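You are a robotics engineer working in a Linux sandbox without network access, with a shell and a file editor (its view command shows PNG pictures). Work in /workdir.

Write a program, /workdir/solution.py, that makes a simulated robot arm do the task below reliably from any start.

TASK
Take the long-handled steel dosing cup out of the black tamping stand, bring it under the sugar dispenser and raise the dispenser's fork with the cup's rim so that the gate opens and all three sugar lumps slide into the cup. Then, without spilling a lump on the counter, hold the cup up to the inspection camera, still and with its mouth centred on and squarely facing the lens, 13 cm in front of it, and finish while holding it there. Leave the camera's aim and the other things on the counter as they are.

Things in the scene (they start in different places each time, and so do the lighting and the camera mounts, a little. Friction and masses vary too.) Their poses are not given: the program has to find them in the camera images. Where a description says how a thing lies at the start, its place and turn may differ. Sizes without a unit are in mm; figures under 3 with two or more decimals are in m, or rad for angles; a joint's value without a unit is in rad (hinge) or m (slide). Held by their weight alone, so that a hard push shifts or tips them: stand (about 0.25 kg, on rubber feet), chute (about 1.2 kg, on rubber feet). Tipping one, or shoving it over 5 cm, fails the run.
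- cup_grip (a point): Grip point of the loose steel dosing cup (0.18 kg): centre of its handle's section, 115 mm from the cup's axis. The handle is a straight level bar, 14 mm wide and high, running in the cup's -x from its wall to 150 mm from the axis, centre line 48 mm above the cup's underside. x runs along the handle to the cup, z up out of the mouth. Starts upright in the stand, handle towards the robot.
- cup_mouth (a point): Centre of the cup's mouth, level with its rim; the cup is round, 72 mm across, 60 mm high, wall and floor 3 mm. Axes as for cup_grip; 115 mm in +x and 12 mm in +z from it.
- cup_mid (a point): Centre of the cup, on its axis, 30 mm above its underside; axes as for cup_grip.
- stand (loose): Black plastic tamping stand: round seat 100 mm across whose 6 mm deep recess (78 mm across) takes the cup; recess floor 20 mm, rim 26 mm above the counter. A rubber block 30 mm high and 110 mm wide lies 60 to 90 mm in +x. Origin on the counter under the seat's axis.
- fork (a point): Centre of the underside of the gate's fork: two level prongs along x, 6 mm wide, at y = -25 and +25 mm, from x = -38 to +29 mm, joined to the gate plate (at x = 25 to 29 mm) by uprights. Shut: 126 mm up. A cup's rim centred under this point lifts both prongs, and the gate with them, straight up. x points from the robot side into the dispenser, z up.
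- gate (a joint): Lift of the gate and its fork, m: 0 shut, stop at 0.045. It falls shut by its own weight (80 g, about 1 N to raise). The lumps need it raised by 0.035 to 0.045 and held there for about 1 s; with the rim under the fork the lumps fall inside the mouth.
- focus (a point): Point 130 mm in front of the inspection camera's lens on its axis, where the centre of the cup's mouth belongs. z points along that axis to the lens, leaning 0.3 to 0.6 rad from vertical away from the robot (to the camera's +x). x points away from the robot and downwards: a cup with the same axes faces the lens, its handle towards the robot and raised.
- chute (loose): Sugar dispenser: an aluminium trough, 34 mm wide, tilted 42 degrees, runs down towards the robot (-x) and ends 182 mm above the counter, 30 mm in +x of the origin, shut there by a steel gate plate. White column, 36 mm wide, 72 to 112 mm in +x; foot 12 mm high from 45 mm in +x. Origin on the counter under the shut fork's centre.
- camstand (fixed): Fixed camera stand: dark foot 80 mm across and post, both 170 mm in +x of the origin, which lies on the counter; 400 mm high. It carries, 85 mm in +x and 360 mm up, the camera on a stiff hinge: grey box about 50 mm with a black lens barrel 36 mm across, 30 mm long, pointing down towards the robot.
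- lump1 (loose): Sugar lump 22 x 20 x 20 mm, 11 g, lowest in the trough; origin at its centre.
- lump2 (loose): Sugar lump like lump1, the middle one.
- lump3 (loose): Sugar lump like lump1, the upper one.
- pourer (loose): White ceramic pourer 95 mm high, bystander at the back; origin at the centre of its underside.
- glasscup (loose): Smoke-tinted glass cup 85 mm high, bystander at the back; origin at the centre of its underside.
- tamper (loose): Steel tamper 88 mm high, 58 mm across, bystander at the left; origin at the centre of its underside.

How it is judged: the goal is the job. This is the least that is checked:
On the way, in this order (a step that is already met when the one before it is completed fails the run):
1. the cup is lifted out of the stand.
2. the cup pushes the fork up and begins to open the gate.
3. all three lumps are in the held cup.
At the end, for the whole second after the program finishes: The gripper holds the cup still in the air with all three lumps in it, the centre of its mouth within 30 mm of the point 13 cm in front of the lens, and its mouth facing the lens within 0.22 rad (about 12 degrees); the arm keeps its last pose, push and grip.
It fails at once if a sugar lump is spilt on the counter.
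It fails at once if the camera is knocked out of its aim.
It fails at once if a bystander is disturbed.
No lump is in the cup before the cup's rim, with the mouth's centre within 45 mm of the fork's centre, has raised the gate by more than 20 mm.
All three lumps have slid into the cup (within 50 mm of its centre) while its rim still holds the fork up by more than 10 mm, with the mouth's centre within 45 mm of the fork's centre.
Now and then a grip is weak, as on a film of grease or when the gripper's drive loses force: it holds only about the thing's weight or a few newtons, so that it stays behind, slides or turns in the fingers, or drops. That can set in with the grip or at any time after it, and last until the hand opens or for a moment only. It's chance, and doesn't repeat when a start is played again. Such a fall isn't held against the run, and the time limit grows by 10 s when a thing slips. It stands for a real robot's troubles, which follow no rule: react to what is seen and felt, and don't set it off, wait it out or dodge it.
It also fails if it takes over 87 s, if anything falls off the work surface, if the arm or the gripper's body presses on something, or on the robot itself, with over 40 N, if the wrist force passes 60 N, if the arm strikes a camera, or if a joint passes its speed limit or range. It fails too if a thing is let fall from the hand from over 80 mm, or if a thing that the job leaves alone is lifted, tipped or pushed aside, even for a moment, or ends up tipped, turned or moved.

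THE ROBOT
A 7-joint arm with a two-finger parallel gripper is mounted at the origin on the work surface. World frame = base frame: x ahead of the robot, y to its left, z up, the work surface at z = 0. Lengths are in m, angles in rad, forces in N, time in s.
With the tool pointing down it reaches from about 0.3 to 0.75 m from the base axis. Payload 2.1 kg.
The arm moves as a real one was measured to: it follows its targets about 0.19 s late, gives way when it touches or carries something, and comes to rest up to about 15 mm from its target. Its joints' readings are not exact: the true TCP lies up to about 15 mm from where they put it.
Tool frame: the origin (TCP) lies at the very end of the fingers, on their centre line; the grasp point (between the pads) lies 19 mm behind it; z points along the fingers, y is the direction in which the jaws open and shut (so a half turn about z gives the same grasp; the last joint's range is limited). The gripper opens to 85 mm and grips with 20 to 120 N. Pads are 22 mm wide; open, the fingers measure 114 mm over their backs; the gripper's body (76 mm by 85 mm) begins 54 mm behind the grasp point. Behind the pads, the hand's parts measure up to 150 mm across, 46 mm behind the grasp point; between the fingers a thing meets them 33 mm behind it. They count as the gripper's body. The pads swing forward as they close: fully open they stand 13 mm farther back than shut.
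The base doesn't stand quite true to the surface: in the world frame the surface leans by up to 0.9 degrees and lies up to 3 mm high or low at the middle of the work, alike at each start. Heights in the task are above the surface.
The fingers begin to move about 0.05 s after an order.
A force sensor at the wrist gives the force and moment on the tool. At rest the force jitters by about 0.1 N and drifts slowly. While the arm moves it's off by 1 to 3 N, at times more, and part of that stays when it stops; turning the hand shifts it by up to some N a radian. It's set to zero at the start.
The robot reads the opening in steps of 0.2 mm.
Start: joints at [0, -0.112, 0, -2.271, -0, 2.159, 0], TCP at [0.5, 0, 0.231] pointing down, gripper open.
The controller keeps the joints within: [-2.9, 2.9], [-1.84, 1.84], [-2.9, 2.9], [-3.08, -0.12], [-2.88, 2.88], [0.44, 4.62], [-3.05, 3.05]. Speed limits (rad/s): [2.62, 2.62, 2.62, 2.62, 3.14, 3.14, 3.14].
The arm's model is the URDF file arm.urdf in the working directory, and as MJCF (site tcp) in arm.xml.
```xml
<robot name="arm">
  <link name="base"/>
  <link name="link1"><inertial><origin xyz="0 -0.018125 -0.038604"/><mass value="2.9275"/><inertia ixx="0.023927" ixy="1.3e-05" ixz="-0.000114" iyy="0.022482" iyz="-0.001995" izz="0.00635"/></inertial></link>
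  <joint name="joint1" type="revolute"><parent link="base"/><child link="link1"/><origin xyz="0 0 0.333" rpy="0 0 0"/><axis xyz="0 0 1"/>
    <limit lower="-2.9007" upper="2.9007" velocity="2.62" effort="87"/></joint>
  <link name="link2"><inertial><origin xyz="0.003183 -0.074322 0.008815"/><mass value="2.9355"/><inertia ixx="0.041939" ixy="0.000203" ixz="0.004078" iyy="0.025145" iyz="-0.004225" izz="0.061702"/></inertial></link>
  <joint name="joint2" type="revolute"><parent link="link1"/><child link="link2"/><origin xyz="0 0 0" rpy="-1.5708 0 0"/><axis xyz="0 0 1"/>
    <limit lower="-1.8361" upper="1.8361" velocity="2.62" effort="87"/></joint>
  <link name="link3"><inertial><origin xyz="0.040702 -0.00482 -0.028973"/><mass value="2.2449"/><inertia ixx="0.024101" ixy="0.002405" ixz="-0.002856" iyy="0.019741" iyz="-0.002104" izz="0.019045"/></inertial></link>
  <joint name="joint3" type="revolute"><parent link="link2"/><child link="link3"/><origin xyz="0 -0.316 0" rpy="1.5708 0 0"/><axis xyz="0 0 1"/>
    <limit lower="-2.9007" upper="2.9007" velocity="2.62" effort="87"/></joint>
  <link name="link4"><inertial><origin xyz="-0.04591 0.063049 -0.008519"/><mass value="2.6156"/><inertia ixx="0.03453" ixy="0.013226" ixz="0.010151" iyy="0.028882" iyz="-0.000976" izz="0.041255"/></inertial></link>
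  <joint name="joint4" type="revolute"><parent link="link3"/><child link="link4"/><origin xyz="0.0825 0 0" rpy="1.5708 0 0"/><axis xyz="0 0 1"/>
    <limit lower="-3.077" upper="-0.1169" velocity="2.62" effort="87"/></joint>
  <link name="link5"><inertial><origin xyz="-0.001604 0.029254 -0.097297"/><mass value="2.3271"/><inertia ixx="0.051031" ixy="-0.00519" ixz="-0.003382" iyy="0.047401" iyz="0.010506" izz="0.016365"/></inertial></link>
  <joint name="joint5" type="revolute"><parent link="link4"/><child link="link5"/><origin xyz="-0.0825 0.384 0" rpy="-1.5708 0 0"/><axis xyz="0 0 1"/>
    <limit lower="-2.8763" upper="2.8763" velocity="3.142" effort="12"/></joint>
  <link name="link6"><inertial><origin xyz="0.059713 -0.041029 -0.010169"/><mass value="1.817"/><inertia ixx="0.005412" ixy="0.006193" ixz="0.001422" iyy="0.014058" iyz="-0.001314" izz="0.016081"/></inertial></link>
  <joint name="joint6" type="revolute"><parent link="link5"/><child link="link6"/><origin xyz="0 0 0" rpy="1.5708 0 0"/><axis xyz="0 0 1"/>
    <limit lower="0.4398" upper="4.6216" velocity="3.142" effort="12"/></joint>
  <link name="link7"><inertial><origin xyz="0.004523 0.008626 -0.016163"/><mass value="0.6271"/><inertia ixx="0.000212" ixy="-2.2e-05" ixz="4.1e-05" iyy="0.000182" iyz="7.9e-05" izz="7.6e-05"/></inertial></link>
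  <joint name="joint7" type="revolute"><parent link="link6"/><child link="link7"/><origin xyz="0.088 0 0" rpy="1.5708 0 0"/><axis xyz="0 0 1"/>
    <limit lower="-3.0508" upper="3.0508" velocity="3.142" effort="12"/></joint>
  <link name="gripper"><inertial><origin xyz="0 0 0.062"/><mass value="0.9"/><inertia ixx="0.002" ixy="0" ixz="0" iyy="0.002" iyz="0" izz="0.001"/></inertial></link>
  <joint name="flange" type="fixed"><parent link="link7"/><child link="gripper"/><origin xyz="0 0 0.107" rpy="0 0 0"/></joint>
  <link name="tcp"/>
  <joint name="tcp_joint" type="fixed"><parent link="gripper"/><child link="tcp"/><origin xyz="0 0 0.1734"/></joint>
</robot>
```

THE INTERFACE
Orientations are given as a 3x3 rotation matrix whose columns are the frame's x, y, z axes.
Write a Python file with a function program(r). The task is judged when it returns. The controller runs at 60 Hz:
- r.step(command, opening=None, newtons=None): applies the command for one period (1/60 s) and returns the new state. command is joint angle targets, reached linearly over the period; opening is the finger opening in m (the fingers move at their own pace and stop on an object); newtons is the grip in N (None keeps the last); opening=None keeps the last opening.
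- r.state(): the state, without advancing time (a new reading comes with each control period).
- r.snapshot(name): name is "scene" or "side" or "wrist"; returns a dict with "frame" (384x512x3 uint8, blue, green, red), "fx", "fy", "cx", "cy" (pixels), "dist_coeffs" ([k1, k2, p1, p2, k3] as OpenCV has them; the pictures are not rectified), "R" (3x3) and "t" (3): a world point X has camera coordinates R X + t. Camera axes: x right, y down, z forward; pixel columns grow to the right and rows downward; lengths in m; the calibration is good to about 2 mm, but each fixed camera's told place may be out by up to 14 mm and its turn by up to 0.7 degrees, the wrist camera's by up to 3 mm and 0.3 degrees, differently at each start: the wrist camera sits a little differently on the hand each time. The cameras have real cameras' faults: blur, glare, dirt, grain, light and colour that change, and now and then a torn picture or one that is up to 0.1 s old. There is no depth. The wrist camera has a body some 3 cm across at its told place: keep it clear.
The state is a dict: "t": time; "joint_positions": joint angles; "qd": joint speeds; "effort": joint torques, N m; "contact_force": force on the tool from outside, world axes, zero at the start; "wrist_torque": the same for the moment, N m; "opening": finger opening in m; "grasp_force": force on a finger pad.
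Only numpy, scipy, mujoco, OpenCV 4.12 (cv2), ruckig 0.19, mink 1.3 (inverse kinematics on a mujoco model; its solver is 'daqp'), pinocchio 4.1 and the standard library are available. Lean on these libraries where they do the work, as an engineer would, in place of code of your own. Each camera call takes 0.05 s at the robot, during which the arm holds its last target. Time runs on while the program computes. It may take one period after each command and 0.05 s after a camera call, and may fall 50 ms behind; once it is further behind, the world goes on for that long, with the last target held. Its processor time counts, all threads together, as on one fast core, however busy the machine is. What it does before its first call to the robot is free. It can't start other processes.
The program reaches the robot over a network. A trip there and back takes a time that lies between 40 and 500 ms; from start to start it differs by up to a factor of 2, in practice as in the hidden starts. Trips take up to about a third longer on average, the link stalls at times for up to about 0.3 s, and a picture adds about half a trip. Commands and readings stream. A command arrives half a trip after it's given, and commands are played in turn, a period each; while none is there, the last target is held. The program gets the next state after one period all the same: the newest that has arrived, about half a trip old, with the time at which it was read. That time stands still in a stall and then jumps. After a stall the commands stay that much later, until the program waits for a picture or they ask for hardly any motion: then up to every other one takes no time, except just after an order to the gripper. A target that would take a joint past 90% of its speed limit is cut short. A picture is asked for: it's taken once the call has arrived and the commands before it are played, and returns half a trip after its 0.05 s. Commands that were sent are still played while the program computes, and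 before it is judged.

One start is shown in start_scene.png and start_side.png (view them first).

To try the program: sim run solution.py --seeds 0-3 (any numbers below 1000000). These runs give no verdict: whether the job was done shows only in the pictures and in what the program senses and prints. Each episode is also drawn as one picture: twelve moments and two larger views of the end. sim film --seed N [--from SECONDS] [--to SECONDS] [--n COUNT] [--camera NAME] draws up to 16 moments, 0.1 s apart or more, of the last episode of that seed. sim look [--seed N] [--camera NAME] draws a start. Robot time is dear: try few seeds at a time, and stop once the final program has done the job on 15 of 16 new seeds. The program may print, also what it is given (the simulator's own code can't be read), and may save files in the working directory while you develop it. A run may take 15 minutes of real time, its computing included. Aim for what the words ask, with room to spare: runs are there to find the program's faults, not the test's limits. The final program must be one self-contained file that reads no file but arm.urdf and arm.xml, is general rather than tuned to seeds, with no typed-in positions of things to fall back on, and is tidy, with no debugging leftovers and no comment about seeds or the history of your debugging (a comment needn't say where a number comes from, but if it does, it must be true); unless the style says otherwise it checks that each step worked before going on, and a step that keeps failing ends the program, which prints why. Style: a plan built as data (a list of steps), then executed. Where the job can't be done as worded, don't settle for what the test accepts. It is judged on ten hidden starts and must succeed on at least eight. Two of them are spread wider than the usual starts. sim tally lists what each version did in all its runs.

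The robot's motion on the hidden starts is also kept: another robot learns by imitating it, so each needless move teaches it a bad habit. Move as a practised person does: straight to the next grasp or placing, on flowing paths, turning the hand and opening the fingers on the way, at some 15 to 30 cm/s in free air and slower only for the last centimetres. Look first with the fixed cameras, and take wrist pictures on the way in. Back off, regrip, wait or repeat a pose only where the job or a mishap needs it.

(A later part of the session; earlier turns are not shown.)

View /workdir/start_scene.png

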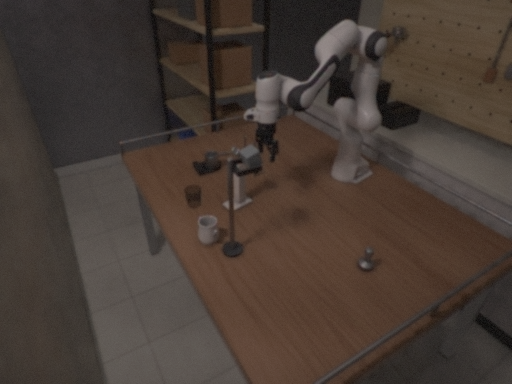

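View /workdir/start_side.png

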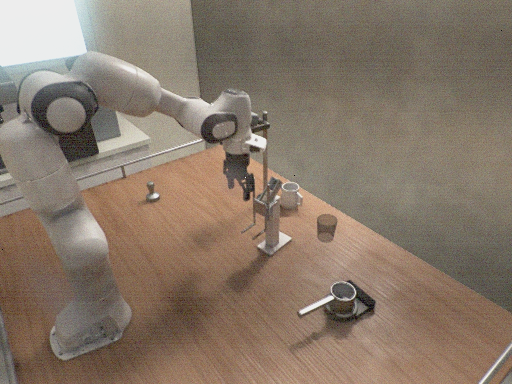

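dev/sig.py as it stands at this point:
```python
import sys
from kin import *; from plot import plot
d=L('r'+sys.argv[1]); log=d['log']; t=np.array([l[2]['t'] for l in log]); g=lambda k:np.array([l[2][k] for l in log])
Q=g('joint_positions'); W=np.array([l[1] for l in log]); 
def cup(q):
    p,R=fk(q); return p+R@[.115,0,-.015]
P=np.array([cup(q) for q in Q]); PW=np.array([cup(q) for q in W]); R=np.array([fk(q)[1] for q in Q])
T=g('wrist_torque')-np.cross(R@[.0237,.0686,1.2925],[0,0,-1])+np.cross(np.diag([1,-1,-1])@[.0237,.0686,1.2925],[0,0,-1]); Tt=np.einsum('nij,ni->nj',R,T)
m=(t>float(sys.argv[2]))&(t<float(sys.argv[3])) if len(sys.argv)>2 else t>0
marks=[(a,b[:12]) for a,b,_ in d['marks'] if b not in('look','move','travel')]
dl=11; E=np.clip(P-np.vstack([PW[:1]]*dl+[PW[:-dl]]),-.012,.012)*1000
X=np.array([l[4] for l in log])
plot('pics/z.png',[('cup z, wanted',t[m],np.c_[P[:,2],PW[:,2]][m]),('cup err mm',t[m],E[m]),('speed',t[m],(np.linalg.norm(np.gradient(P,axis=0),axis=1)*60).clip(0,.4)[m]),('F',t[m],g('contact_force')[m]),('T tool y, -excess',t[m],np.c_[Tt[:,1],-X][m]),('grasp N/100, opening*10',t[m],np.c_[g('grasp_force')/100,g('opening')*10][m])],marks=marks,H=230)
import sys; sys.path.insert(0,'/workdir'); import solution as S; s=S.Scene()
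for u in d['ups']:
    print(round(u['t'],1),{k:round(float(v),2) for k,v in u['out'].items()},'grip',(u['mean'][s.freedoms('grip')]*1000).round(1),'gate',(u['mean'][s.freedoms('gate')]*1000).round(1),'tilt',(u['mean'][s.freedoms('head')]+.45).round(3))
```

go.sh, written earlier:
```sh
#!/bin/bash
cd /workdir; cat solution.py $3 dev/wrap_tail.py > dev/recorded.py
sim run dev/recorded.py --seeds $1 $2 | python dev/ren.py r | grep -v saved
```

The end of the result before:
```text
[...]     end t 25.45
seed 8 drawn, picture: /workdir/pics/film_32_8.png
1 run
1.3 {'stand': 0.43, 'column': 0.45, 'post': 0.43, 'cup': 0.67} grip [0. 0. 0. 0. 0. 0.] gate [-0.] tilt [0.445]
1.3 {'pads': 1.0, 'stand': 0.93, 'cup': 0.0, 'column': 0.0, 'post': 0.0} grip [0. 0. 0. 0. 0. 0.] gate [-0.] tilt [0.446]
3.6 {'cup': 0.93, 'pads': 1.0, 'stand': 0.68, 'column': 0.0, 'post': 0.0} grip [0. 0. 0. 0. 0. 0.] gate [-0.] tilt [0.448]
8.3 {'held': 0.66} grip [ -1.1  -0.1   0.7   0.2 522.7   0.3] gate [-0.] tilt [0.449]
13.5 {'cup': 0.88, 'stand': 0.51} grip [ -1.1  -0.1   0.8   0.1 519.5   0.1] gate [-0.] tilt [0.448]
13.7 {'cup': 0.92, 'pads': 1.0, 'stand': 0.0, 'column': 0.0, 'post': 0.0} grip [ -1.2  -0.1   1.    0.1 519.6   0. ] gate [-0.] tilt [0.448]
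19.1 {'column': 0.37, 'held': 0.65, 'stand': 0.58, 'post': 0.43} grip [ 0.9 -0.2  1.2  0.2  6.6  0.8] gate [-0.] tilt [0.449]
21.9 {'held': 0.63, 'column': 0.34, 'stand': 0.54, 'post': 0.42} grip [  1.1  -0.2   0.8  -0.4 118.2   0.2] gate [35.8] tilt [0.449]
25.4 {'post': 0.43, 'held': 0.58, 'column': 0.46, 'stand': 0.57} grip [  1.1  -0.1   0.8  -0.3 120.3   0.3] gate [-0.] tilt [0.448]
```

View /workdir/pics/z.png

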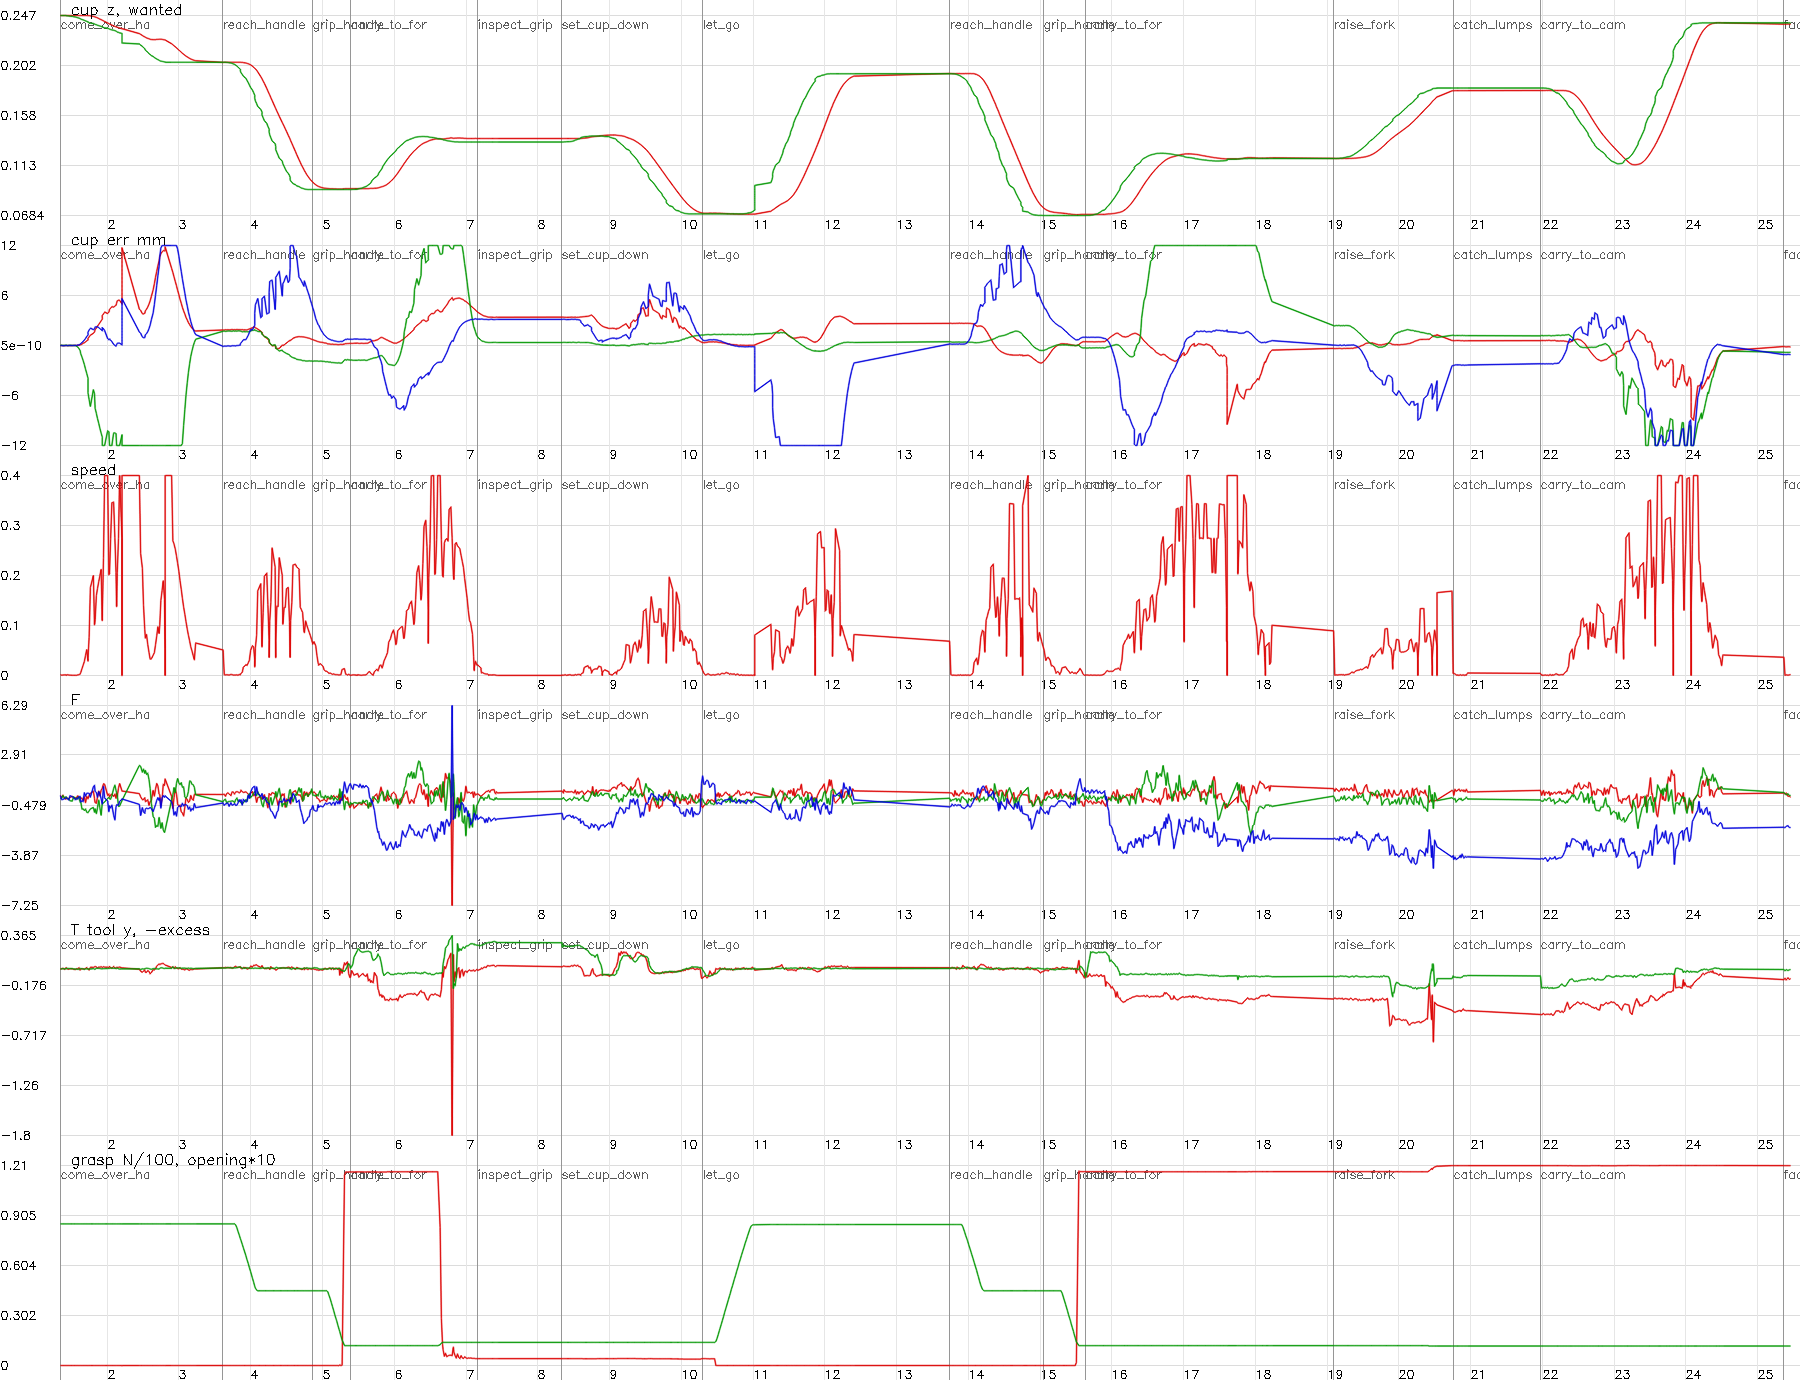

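```bash
cd /workdir && mk(){ (echo "WHEN,AFTER,FOR,LOOSE='$2',$3,$4,$5"; cat dev/inj_a.py) > dev/inj_$1.py; }
mk drop carry_to_fork 62 25 "(0.02,20)"; mk brief carry_to_fork 70 7 "(0.0139,20)"
export OMP_NUM_THREADS=1 OPENBLAS_NUM_THREADS=1; dev/go.sh 9 "" dev/inj_drop.py; python dev/sig.py 9; dev/go.sh 10 "" dev/inj_brief.py; python dev/sig.py 10
```

```text
seed 9: ran (27.93 s, 1.31 s of it while the program computed)
  peaks (forces smoothed over 0.04 s; joint_speed as a share of its limit): {'wrist_N': 2.85, 'joint_speed': 0.42}
  printed:
    inject at 6.15
    6.9 s, carry the cup under the fork: the cup slipped
    7.2 s, inspect the grip: the cup is gone from the fingers
    16.5 s, carry the cup under the fork: the cup slipped
    gate held 40 mm up
    holding the cup 4 mm and 0.00 rad from the camera's focus, as seen
    end t 26.5083
seed 9 drawn, picture: /workdir/pics/film_33_9.png
1 run
1.2 {'stand': 0.49, 'column': 0.46, 'post': 0.54, 'cup': 0.69} grip [0. 0. 0. 0. 0. 0.] gate [-0.] tilt [0.397]
1.2 {'pads': 1.02, 'stand': 0.59, 'cup': 0.0, 'column': 0.67, 'post': 0.0} grip [0. 0. 0. 0. 0. 0.] gate [0.] tilt [0.396]
3.3 {'cup': 1.0, 'pads': 1.02, 'stand': 0.72, 'column': 0.0, 'post': 0.0} grip [0. 0. 0. 0. 0. 0.] gate [-0.] tilt [0.396]
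10.1 {'cup': 0.86, 'stand': 0.67} grip [0. 0. 0. 0. 0. 0.] gate [-0.] tilt [0.396]
11.5 {'cup': 0.96, 'pads': 0.81, 'stand': 0.76, 'column': 0.0, 'post': 0.0} grip [0. 0. 0. 0. 0. 0.] gate [-0.] tilt [0.397]
16.5 {'column': 0.43, 'held': 0.56, 'stand': 0.55, 'post': 0.43} grip [ 0.8 -0.1 -0.3  0.  17.8  0.4] gate [-0.] tilt [0.403]
17.7 {'held': 0.66} grip [ -0.6  -0.1  -0.5  -0.2 122.4   1.2] gate [-0.] tilt [0.403]
19.7 {'column': 0.44, 'held': 0.71, 'stand': 0.55, 'post': 0.46} grip [ -0.6  -0.1  -0.7  -0.2 124.8   1.8] gate [0.] tilt [0.404]
22.5 {'held': 0.68, 'column': 0.45, 'stand': 0.56, 'post': 0.45} grip [ -0.6  -0.1  -0.6  -0.2 199.9   2.2] gate [37.8] tilt [0.402]
26.4 {'post': 0.52, 'held': 0.66, 'column': 0.47, 'stand': 0.6} grip [ -0.6  -0.1  -0.4  -0.6 196.6   2.4] gate [-0.] tilt [0.402]
seed 10: ran (25.16 s, 1.11 s of it while the program computed)
  peaks (forces smoothed over 0.04 s; joint_speed as a share of its limit): {'wrist_N': 8.21, 'joint_speed': 0.42}
  printed:
    inject at 6.31
    7.2 s, carry the cup under the fork: the cup slipped
    8.2 s, inspect the grip: the cup has turned too far in the fingers
    gate held 38 mm up
    holding the cup 3 mm and 0.00 rad from the camera's focus, as seen
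    end t 23.7167
seed 10 drawn, picture: /workdir/pics/film_34_10.png
1 run
1.1 {'stand': 0.47, 'column': 0.44, 'post': 0.45, 'cup': 0.55} grip [0. 0. 0. 0. 0. 0.] gate [0.] tilt [0.435]
1.1 {'pads': 1.02, 'stand': 0.0, 'cup': 0.0, 'column': 0.69, 'post': 0.0} grip [0. 0. 0. 0. 0. 0.] gate [-0.] tilt [0.435]
3.1 {'cup': 0.96, 'pads': 1.02, 'stand': 0.88, 'column': 0.38, 'post': 0.0} grip [0. 0. 0. 0. 0. 0.] gate [-0.] tilt [0.425]
8.3 {'held': 0.58} grip [  2.2  -0.4   0.9   0.6 211.1   2.5] gate [-0.] tilt [0.426]
13.2 {'cup': 0.87, 'stand': 0.51} grip [  2.2  -0.4   0.9   0.6 211.    2.4] gate [-0.] tilt [0.425]
13.5 {'cup': 0.94, 'pads': 1.0, 'stand': 0.0, 'column': 0.5, 'post': 0.0} grip [  2.1  -0.4   0.9   0.6 212.3   2.2] gate [-0.] tilt [0.425]
17.4 {'column': 0.39, 'held': 0.66, 'stand': 0.51, 'post': 0.45} grip [ 1.9 -0.4  2.   0.2 13.3  3. ] gate [-0.] tilt [0.43]
20.1 {'held': 0.59, 'column': 0.41, 'stand': 0.51, 'post': 0.45} grip [  2.   -0.4   1.6   0.  113.2   3.7] gate [35.3] tilt [0.432]
23.6 {'post': 0.45, 'held': 0.58, 'column': 0.43, 'stand': 0.52} grip [  2.   -0.4   1.4   0.1 117.1   3.9] gate [-0.] tilt [0.436]
```

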